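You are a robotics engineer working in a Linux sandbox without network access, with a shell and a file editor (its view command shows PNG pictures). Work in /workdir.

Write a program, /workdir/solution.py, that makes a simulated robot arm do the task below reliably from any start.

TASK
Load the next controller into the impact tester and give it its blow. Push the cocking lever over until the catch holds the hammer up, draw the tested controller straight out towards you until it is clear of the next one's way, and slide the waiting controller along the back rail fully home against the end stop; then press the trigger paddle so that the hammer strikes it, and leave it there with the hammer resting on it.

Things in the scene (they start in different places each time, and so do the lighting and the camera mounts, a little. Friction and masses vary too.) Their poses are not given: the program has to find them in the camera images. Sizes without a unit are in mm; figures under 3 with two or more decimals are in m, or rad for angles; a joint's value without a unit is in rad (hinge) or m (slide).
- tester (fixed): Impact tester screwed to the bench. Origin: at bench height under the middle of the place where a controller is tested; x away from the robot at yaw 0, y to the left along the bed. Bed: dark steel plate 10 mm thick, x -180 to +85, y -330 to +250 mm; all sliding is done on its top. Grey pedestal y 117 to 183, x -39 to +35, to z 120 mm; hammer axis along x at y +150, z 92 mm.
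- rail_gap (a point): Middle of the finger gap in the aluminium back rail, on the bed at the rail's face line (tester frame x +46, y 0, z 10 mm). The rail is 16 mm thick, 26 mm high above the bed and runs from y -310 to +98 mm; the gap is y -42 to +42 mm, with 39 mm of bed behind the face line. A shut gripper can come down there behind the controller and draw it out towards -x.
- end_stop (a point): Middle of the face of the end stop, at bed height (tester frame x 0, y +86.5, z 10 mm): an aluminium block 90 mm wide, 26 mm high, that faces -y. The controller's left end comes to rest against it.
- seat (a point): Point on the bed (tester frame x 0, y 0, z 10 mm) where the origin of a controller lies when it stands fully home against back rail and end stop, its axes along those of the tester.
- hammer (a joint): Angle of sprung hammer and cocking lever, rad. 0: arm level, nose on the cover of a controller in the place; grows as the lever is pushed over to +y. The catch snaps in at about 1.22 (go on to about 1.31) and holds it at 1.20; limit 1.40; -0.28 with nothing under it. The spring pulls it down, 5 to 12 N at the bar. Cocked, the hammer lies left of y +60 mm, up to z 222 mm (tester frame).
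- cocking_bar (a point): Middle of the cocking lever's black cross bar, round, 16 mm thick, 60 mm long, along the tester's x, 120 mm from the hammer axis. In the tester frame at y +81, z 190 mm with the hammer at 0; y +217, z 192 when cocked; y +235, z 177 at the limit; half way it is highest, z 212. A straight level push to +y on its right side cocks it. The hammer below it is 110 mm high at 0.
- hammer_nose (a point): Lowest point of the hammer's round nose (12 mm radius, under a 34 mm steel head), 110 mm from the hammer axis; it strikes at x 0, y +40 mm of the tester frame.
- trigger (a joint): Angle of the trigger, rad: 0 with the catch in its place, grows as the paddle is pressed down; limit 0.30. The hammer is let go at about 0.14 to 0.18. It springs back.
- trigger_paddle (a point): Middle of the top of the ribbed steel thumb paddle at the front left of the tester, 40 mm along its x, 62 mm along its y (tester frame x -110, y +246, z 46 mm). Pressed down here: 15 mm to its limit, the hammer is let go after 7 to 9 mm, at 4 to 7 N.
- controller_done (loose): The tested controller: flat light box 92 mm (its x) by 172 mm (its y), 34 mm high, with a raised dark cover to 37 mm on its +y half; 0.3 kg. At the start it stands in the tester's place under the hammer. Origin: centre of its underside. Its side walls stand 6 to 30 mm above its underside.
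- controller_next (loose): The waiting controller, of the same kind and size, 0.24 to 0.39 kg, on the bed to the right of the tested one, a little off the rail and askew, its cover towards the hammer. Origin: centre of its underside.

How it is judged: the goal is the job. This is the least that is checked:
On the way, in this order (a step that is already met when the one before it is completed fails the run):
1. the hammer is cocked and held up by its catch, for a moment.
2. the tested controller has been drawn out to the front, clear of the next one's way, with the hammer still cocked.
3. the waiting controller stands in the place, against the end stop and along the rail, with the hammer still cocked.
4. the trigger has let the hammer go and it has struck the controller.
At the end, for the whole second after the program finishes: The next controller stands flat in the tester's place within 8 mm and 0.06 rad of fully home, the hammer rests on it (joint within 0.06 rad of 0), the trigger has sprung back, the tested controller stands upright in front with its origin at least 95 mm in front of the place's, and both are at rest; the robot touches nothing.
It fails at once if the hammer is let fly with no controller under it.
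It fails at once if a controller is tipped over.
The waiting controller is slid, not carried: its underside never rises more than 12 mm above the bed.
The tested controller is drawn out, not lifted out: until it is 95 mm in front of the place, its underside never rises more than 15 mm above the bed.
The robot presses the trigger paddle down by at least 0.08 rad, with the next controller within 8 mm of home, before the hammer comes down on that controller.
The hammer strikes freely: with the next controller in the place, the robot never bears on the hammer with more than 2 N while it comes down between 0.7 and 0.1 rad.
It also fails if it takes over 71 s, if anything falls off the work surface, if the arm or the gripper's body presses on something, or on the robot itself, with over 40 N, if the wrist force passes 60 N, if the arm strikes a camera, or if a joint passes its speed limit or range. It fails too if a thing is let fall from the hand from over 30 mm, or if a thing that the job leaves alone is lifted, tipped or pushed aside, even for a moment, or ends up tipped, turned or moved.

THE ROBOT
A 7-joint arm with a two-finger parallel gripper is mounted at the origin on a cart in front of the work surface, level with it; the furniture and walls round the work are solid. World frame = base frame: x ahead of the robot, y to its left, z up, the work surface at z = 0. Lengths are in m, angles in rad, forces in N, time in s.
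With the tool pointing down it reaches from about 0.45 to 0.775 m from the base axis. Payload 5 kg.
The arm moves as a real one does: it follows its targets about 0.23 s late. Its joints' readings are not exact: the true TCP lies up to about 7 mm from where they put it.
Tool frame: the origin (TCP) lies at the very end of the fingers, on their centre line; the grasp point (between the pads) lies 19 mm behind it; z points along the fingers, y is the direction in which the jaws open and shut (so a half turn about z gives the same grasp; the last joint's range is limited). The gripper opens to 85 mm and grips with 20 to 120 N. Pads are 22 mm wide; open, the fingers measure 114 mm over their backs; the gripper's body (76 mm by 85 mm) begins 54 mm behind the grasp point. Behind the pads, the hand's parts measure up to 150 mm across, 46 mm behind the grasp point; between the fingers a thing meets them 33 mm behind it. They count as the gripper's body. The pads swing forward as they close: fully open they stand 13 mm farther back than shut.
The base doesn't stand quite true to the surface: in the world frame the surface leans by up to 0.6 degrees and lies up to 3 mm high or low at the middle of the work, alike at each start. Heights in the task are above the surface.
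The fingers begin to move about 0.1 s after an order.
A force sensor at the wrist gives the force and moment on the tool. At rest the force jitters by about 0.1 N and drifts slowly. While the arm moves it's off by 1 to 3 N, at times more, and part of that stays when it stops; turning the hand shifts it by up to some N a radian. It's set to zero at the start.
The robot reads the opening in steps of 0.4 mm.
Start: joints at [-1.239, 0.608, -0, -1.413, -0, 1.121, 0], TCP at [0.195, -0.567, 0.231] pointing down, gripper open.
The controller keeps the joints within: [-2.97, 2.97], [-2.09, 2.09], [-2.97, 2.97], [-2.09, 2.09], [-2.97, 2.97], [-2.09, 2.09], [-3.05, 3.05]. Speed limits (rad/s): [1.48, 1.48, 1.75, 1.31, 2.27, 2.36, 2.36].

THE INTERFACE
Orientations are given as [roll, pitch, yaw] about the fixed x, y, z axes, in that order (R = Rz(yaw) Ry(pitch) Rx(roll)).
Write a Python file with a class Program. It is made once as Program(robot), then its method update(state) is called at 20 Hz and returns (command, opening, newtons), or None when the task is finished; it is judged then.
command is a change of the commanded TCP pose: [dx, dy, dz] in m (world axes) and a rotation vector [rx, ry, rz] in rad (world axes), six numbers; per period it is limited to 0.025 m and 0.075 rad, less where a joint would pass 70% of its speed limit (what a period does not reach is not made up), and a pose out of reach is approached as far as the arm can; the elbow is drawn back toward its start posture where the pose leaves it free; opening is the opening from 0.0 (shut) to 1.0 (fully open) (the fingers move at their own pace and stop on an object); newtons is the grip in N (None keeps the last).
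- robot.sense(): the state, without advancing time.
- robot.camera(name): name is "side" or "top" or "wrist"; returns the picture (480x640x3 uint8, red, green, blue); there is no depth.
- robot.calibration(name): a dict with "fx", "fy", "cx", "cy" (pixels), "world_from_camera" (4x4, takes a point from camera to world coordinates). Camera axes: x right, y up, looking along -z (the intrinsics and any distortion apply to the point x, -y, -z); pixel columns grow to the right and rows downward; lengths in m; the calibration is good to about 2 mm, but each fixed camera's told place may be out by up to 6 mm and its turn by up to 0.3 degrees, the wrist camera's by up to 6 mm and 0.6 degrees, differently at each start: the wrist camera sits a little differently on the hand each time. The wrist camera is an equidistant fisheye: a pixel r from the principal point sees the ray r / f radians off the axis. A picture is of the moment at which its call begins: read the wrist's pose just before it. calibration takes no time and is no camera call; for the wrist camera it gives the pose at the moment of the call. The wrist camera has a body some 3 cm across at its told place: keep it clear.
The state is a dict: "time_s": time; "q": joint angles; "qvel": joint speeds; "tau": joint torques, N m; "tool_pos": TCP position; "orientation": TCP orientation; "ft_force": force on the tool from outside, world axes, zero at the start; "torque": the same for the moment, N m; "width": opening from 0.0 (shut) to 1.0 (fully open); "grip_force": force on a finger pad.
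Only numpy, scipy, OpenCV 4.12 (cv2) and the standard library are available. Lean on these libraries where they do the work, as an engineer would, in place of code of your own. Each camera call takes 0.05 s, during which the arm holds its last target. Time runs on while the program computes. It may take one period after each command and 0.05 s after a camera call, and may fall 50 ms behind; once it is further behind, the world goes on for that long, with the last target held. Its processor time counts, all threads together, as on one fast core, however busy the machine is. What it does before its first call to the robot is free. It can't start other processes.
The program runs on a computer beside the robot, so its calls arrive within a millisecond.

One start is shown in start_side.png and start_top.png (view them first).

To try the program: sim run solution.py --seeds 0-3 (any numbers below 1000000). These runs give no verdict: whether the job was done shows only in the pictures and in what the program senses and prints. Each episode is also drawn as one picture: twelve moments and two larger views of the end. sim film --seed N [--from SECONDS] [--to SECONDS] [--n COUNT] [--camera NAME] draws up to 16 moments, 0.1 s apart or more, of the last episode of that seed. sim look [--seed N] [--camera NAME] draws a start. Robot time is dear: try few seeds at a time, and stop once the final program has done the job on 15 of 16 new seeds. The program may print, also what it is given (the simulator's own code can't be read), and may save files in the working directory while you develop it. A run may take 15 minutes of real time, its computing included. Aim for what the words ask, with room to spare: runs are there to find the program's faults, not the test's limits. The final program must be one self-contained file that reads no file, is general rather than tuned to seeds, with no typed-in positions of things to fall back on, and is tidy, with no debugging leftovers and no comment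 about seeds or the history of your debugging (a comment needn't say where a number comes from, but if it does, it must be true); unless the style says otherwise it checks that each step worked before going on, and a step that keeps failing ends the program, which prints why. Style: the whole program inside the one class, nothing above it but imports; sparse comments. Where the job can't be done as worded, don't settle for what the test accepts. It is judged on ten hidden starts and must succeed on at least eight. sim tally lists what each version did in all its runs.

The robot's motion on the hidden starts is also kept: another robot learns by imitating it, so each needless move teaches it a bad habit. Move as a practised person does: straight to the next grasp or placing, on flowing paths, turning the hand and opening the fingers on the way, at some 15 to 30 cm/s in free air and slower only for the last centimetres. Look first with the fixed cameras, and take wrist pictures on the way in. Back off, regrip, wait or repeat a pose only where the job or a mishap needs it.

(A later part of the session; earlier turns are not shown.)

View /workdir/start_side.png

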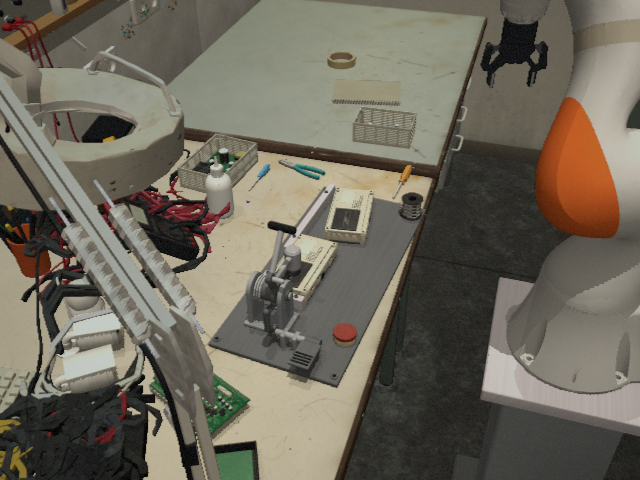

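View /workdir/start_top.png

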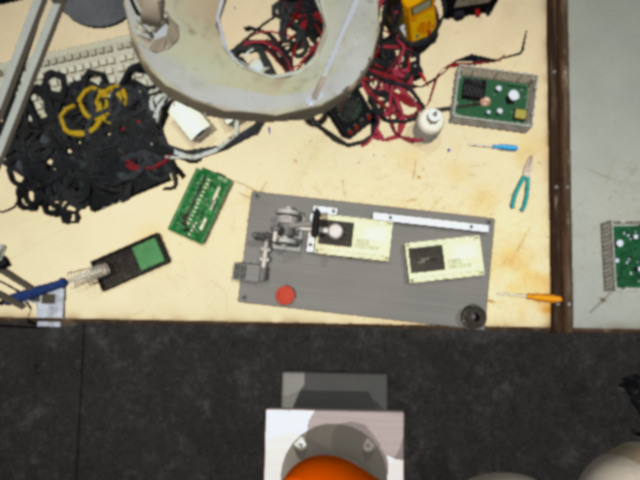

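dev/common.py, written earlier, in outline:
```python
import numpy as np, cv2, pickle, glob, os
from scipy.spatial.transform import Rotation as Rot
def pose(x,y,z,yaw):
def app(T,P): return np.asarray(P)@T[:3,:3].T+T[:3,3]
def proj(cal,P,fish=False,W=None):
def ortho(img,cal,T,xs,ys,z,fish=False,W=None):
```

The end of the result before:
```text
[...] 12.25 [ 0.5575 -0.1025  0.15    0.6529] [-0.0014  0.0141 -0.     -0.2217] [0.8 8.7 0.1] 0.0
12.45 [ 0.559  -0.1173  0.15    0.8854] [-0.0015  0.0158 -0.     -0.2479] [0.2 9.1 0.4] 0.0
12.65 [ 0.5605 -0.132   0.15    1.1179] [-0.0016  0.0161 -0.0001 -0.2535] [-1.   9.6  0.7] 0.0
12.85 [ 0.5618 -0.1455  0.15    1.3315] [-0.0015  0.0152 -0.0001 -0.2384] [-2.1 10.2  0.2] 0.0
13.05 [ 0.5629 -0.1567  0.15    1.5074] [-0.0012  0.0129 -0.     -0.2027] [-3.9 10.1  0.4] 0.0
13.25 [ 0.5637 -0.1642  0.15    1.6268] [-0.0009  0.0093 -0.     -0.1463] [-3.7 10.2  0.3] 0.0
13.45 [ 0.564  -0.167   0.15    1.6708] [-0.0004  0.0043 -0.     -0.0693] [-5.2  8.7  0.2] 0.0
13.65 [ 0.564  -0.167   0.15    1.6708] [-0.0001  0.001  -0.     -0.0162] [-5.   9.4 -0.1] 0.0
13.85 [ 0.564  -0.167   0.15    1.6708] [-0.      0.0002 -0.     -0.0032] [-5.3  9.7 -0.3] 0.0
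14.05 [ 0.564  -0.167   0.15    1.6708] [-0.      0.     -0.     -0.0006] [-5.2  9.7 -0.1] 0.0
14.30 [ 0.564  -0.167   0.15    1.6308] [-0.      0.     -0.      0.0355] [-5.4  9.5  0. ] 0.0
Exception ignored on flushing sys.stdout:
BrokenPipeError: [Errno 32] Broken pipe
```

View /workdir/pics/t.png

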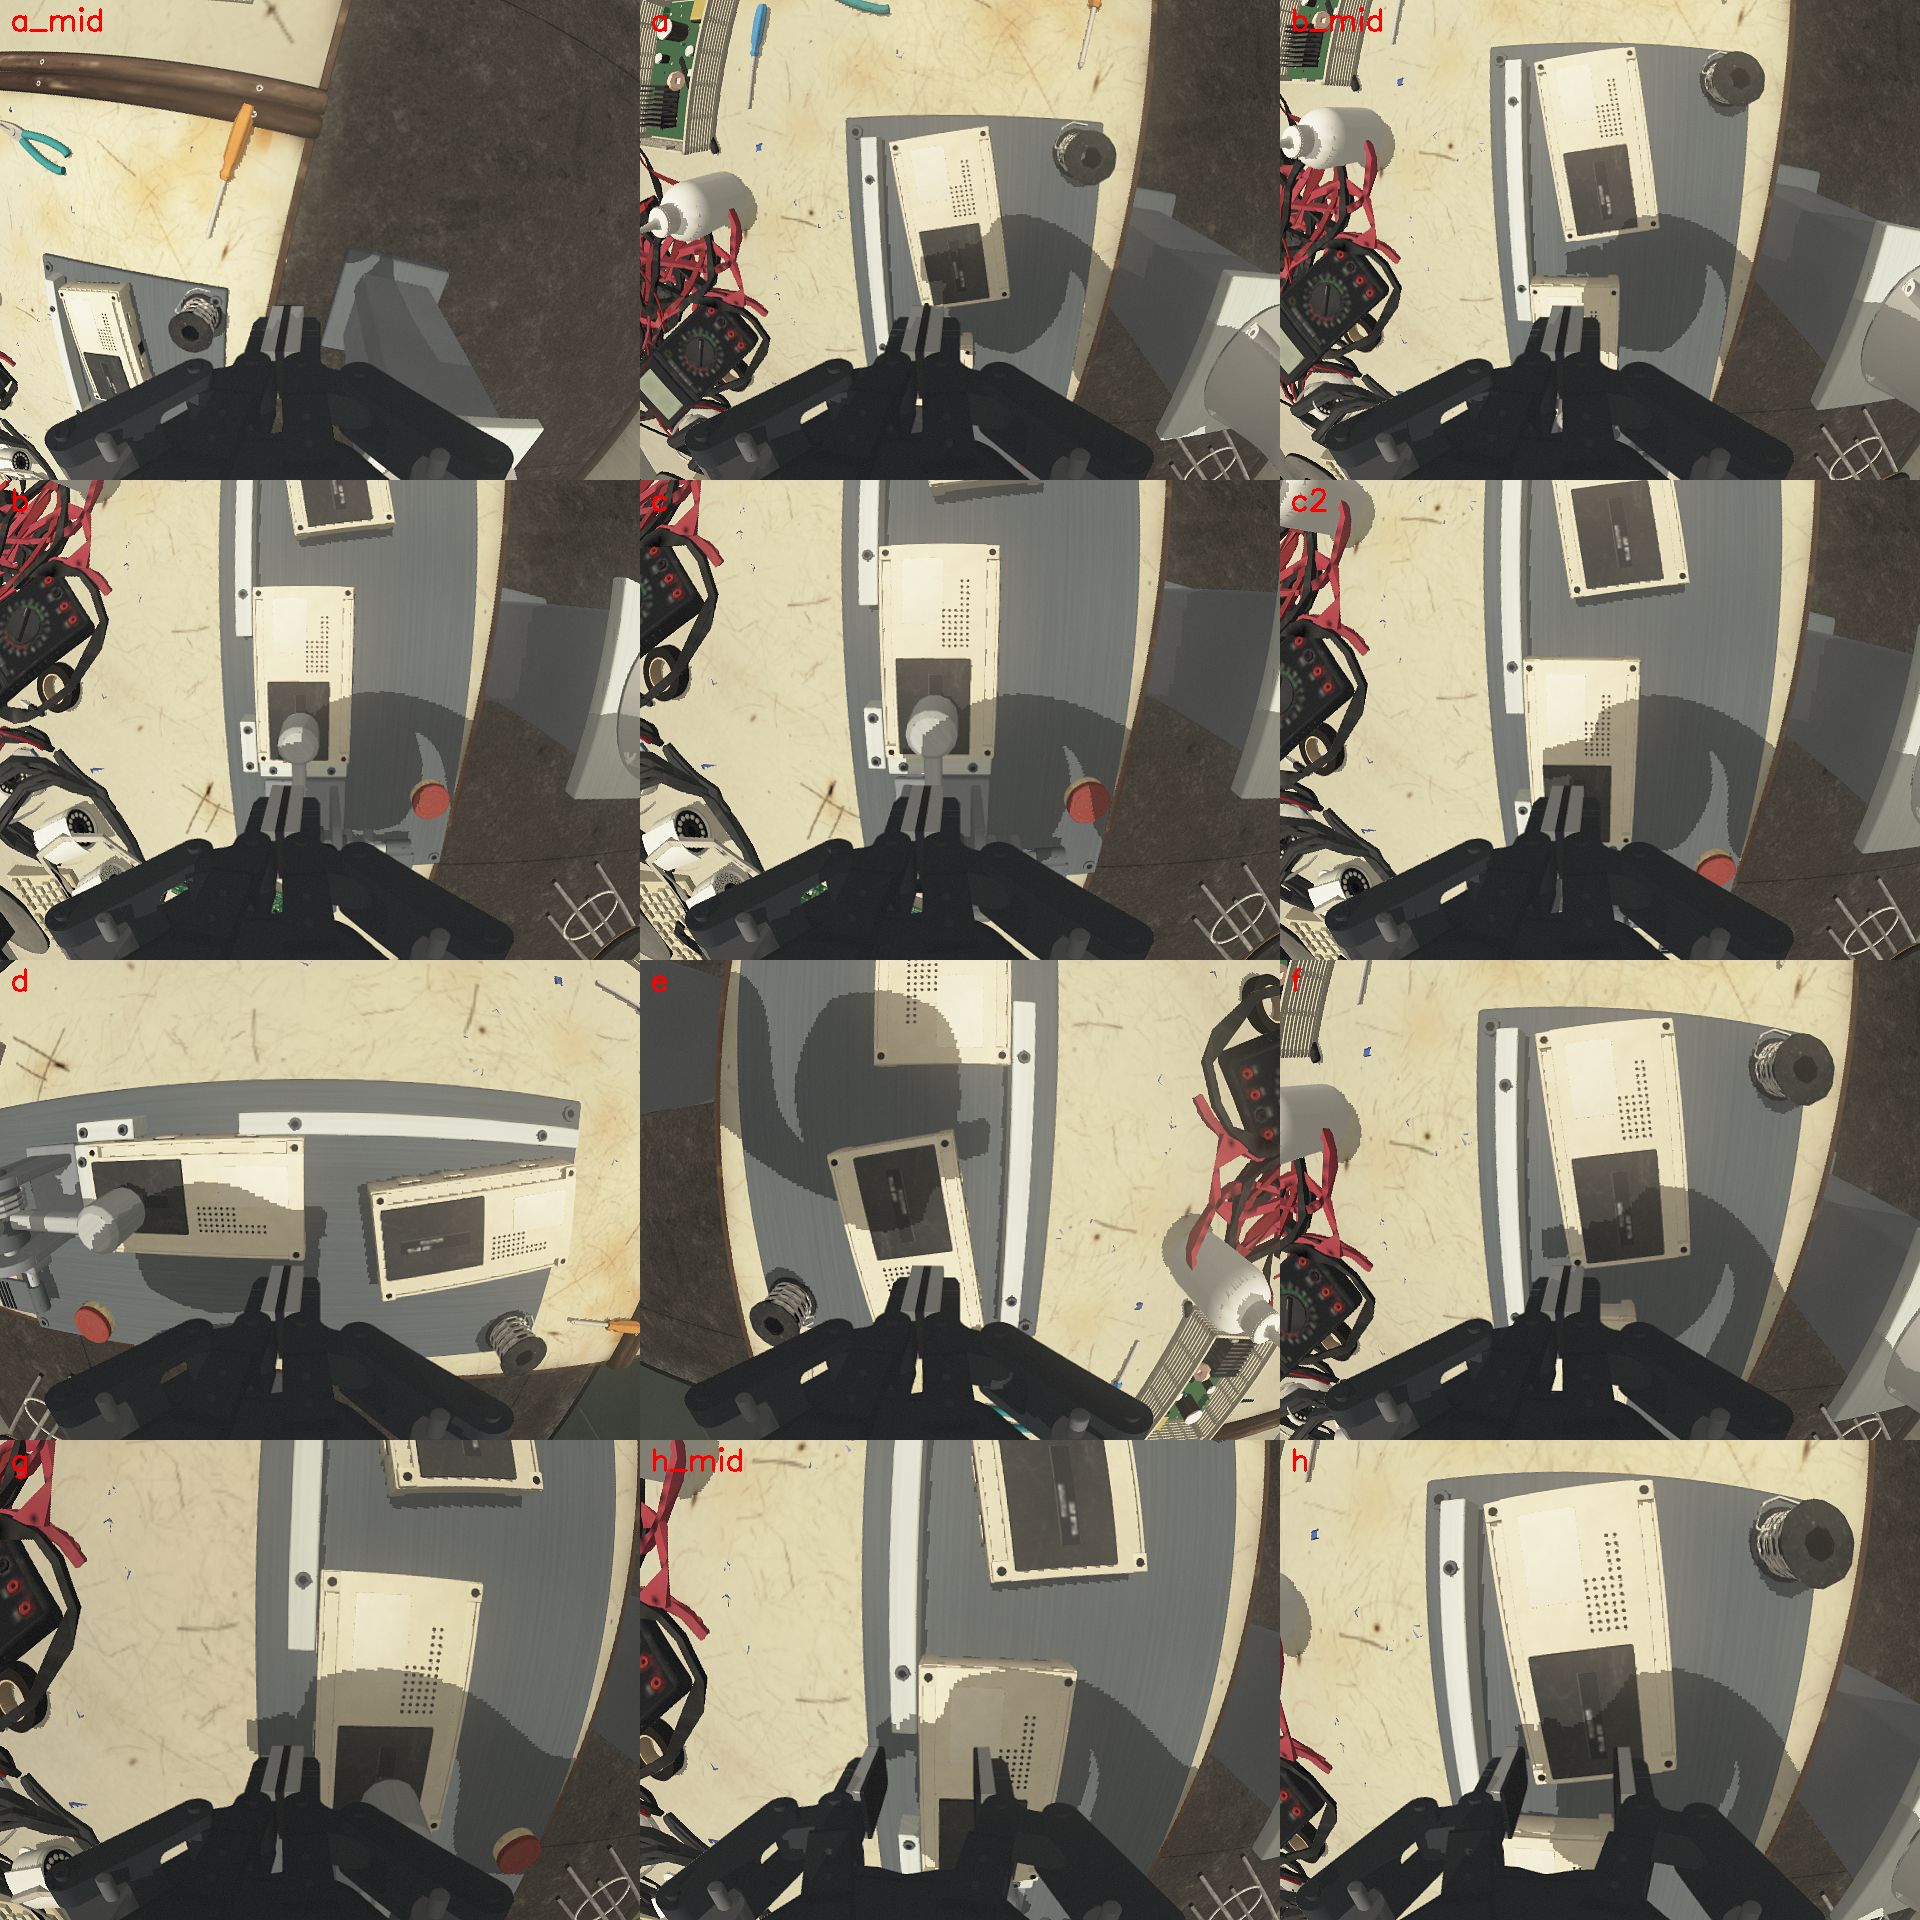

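```bash
cd /workdir; cat > dev/v3.py <<'E'
from common import *
A=[pickle.load(open(f,'rb')) for f in ('data/f32.pkl','data/f43.pkl')]
rows=[]
for d in A:
    S={n:im for n,st,cal,im in d['shots']}
    r=[]
    for n in ('c2','g','i'):
        im=S[n][270:430,180:400].astype(float)/255
        r.append(cv2.resize((im**.55*255).astype(np.uint8),None,fx=3,fy=3,interpolation=cv2.INTER_NEAREST))
    rows.append(np.hstack(r))
G=[pickle.load(open(f,'rb'))['wrist'] for f in sorted(glob.glob('data/g*'))[:6]]
G=[cv2.resize(((g[260:480,90:530]/255)**.5*255).astype(np.uint8),(660,330)) for g in G]
rows+=[np.hstack(G[:3]),np.hstack(G[3:])]
cv2.imwrite('pics/t.png',np.vstack(rows)[...,::-1])
d=A[0]
for n,st,cal,im in d['shots'][:3]:
    T=np.eye(4);T[:3,:3]=Rot.from_euler('xyz',st['orientation']).as_matrix();T[:3,3]=st['tool_pos']
    print(np.linalg.inv(T)@cal['world_from_camera'], proj(cal,st['tool_pos'],True))
O=[]
for d in A:
  for n,st,cal,im in d['shots']:
    if n in('h',): O.append(ortho(im,cal,d['T'],np.arange(.12,-.12,-.0004),np.arange(-.05,-.38,-.0004),.044,True))
    if n in('c',): O.append(ortho(im,cal,d['T'],np.arange(.12,-.12,-.0004),np.arange(.15,-.18,-.0004)[:825],.044,True))
O=[o[:600,:825] for o in O]
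cv2.imwrite('pics/s.png',np.vstack([np.hstack(O[:2]),np.hstack(O[2:])])[...,::-1])
E
python3 dev/v3.py
```

View /workdir/pics/t.png

View /workdir/pics/s.png

View /workdir/pics/film_12_0.png

```text
[[ 0.0003  0.9475  0.3198  0.0835]
 [ 1.     -0.0003  0.0002  0.0119]
 [ 0.0003  0.3198 -0.9475 -0.1429]
 [ 0.      0.      0.      1.    ]] [296.5439 318.8912]
[[ 0.0003  0.9475  0.3198  0.0834]
 [ 1.     -0.0004  0.0002  0.0119]
 [ 0.0003  0.3198 -0.9475 -0.1429]
 [ 0.      0.      0.      1.    ]] [296.5353 318.8775]
[[ 0.0003  0.9475  0.3198  0.0834]
 [ 1.     -0.0004  0.0002  0.0119]
 [ 0.0003  0.3198 -0.9475 -0.1429]
 [ 0.      0.      0.      1.    ]] [296.5504 318.8753]
```

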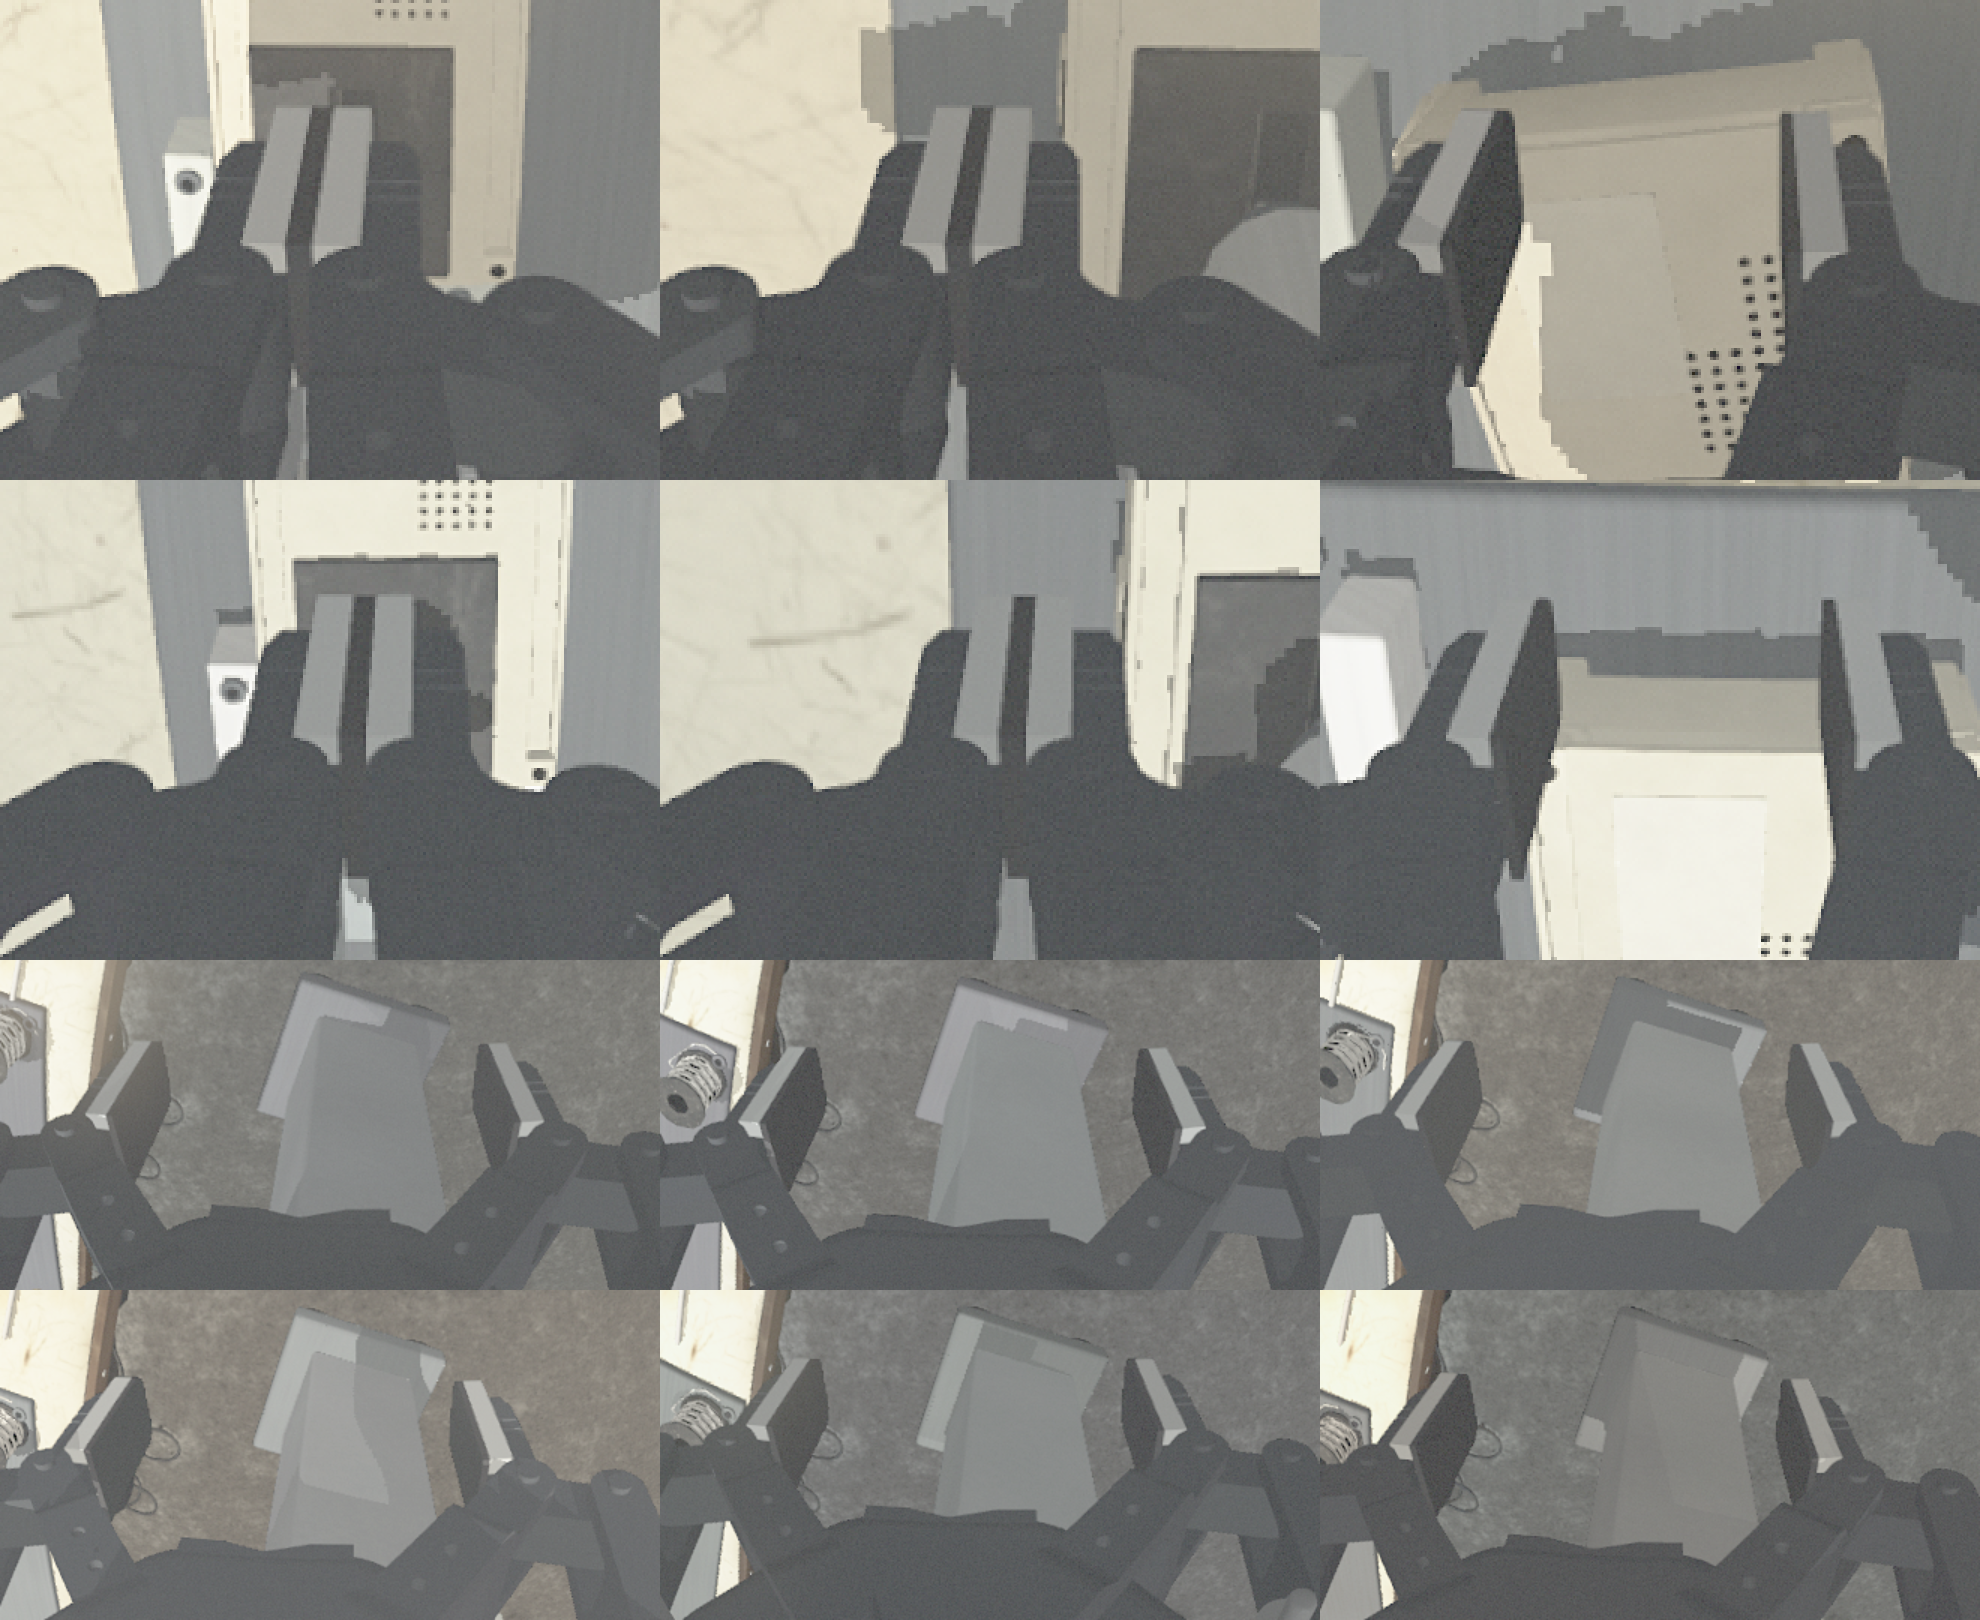

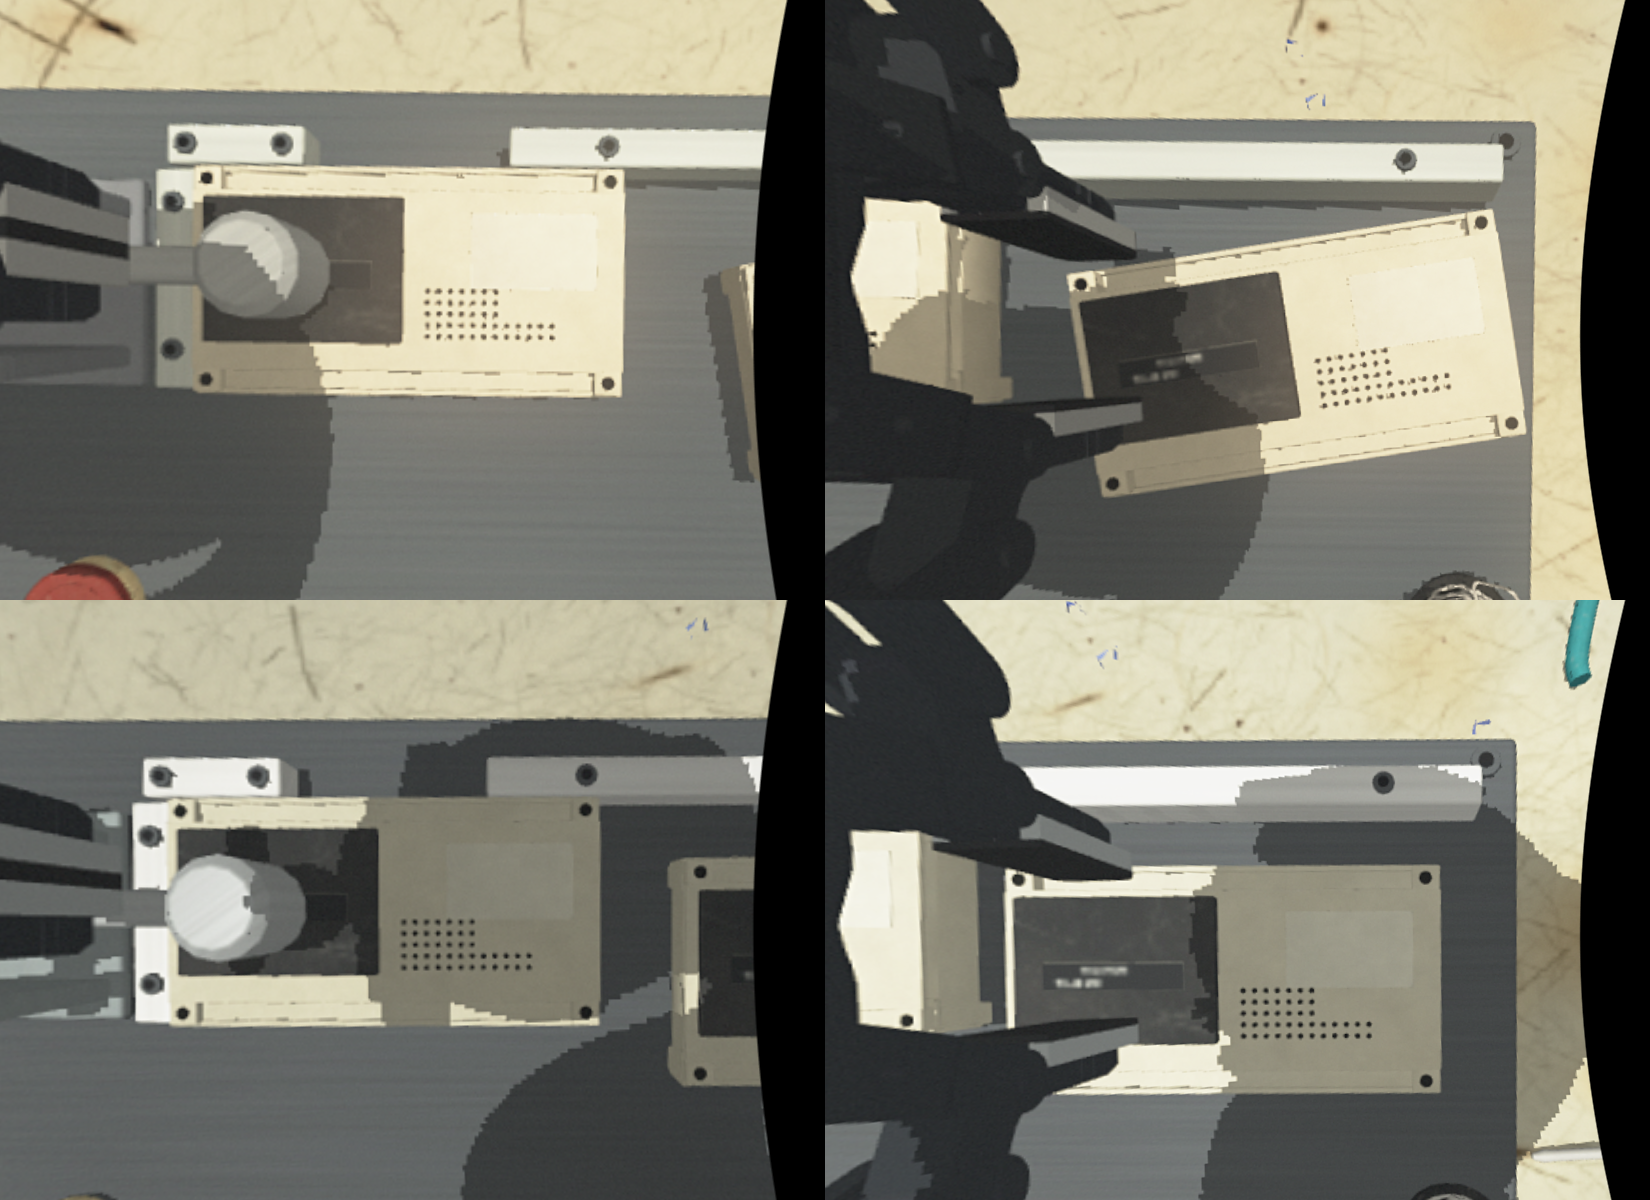

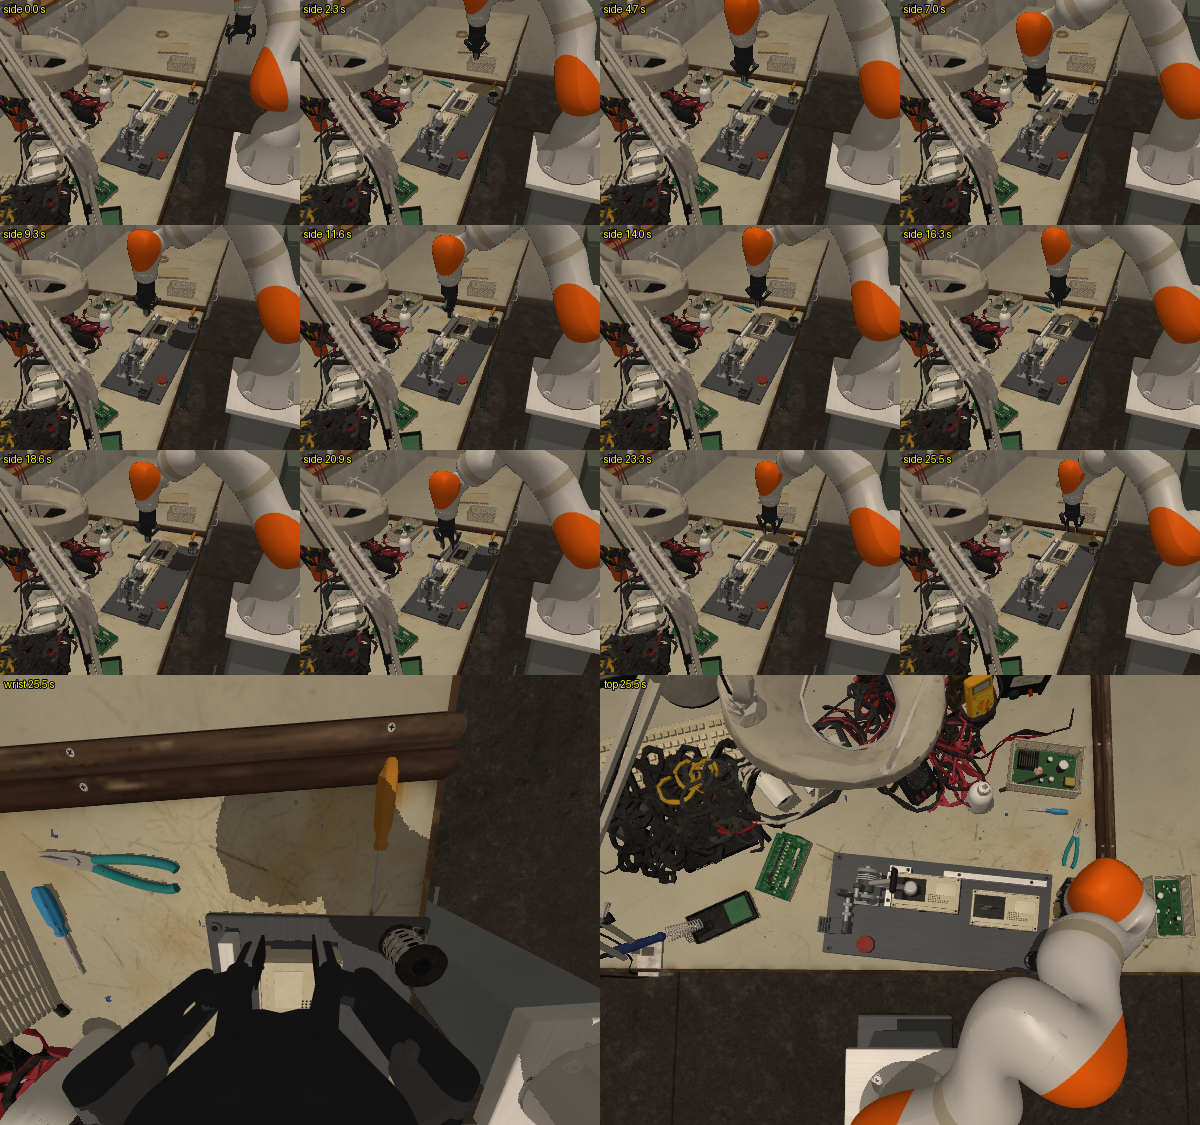

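```bash
cd /workdir; cat > dev/t2.py <<'E'
from common import *
from scipy.optimize import least_squares
import itertools
G=[pickle.load(open(f,'rb')) for f in sorted(glob.glob('data/g*'),key=os.path.getmtime)]
def tool(st):
    T=np.eye(4);T[:3,:3]=Rot.from_euler('xyz',st['orientation']).as_matrix();T[:3,3]=st['tool_pos'];return T
O=[]
for d in G[:8]:
    cal=d['wrist_cal'];W=np.linalg.inv(tool(d['state']))@cal['world_from_camera']
    Z,Y=np.meshgrid(np.arange(.005,-.065,-.0002),np.arange(-.07,.07,.0002),indexing='ij')
    uv=proj(cal,np.stack([0*Z+.011,Y,Z],-1),True,W).astype(np.float32)
    o=cv2.remap(d['wrist'],uv[...,0],uv[...,1],cv2.INTER_LINEAR); o=((o/255)**.6*255).astype(np.uint8)
    for s in(-1,1): cv2.rectangle(o,(350+s*219,90),(350+s*250,277),(255,0,0))
    O.append(o); print(d['state']['width'])
cv2.imwrite('pics/t.png',np.vstack([np.hstack(O[i:i+2]) for i in (0,2,4,6)])[...,::-1])
E
python3 dev/t2.py
```

View /workdir/pics/t.png

```text
0.9981147540983607
0.9981147540983607
0.9981147540983607
0.9981147540983607
0.9981147540983607
0.9981147540983607
0.9981147540983607
0.9981147540983607
```

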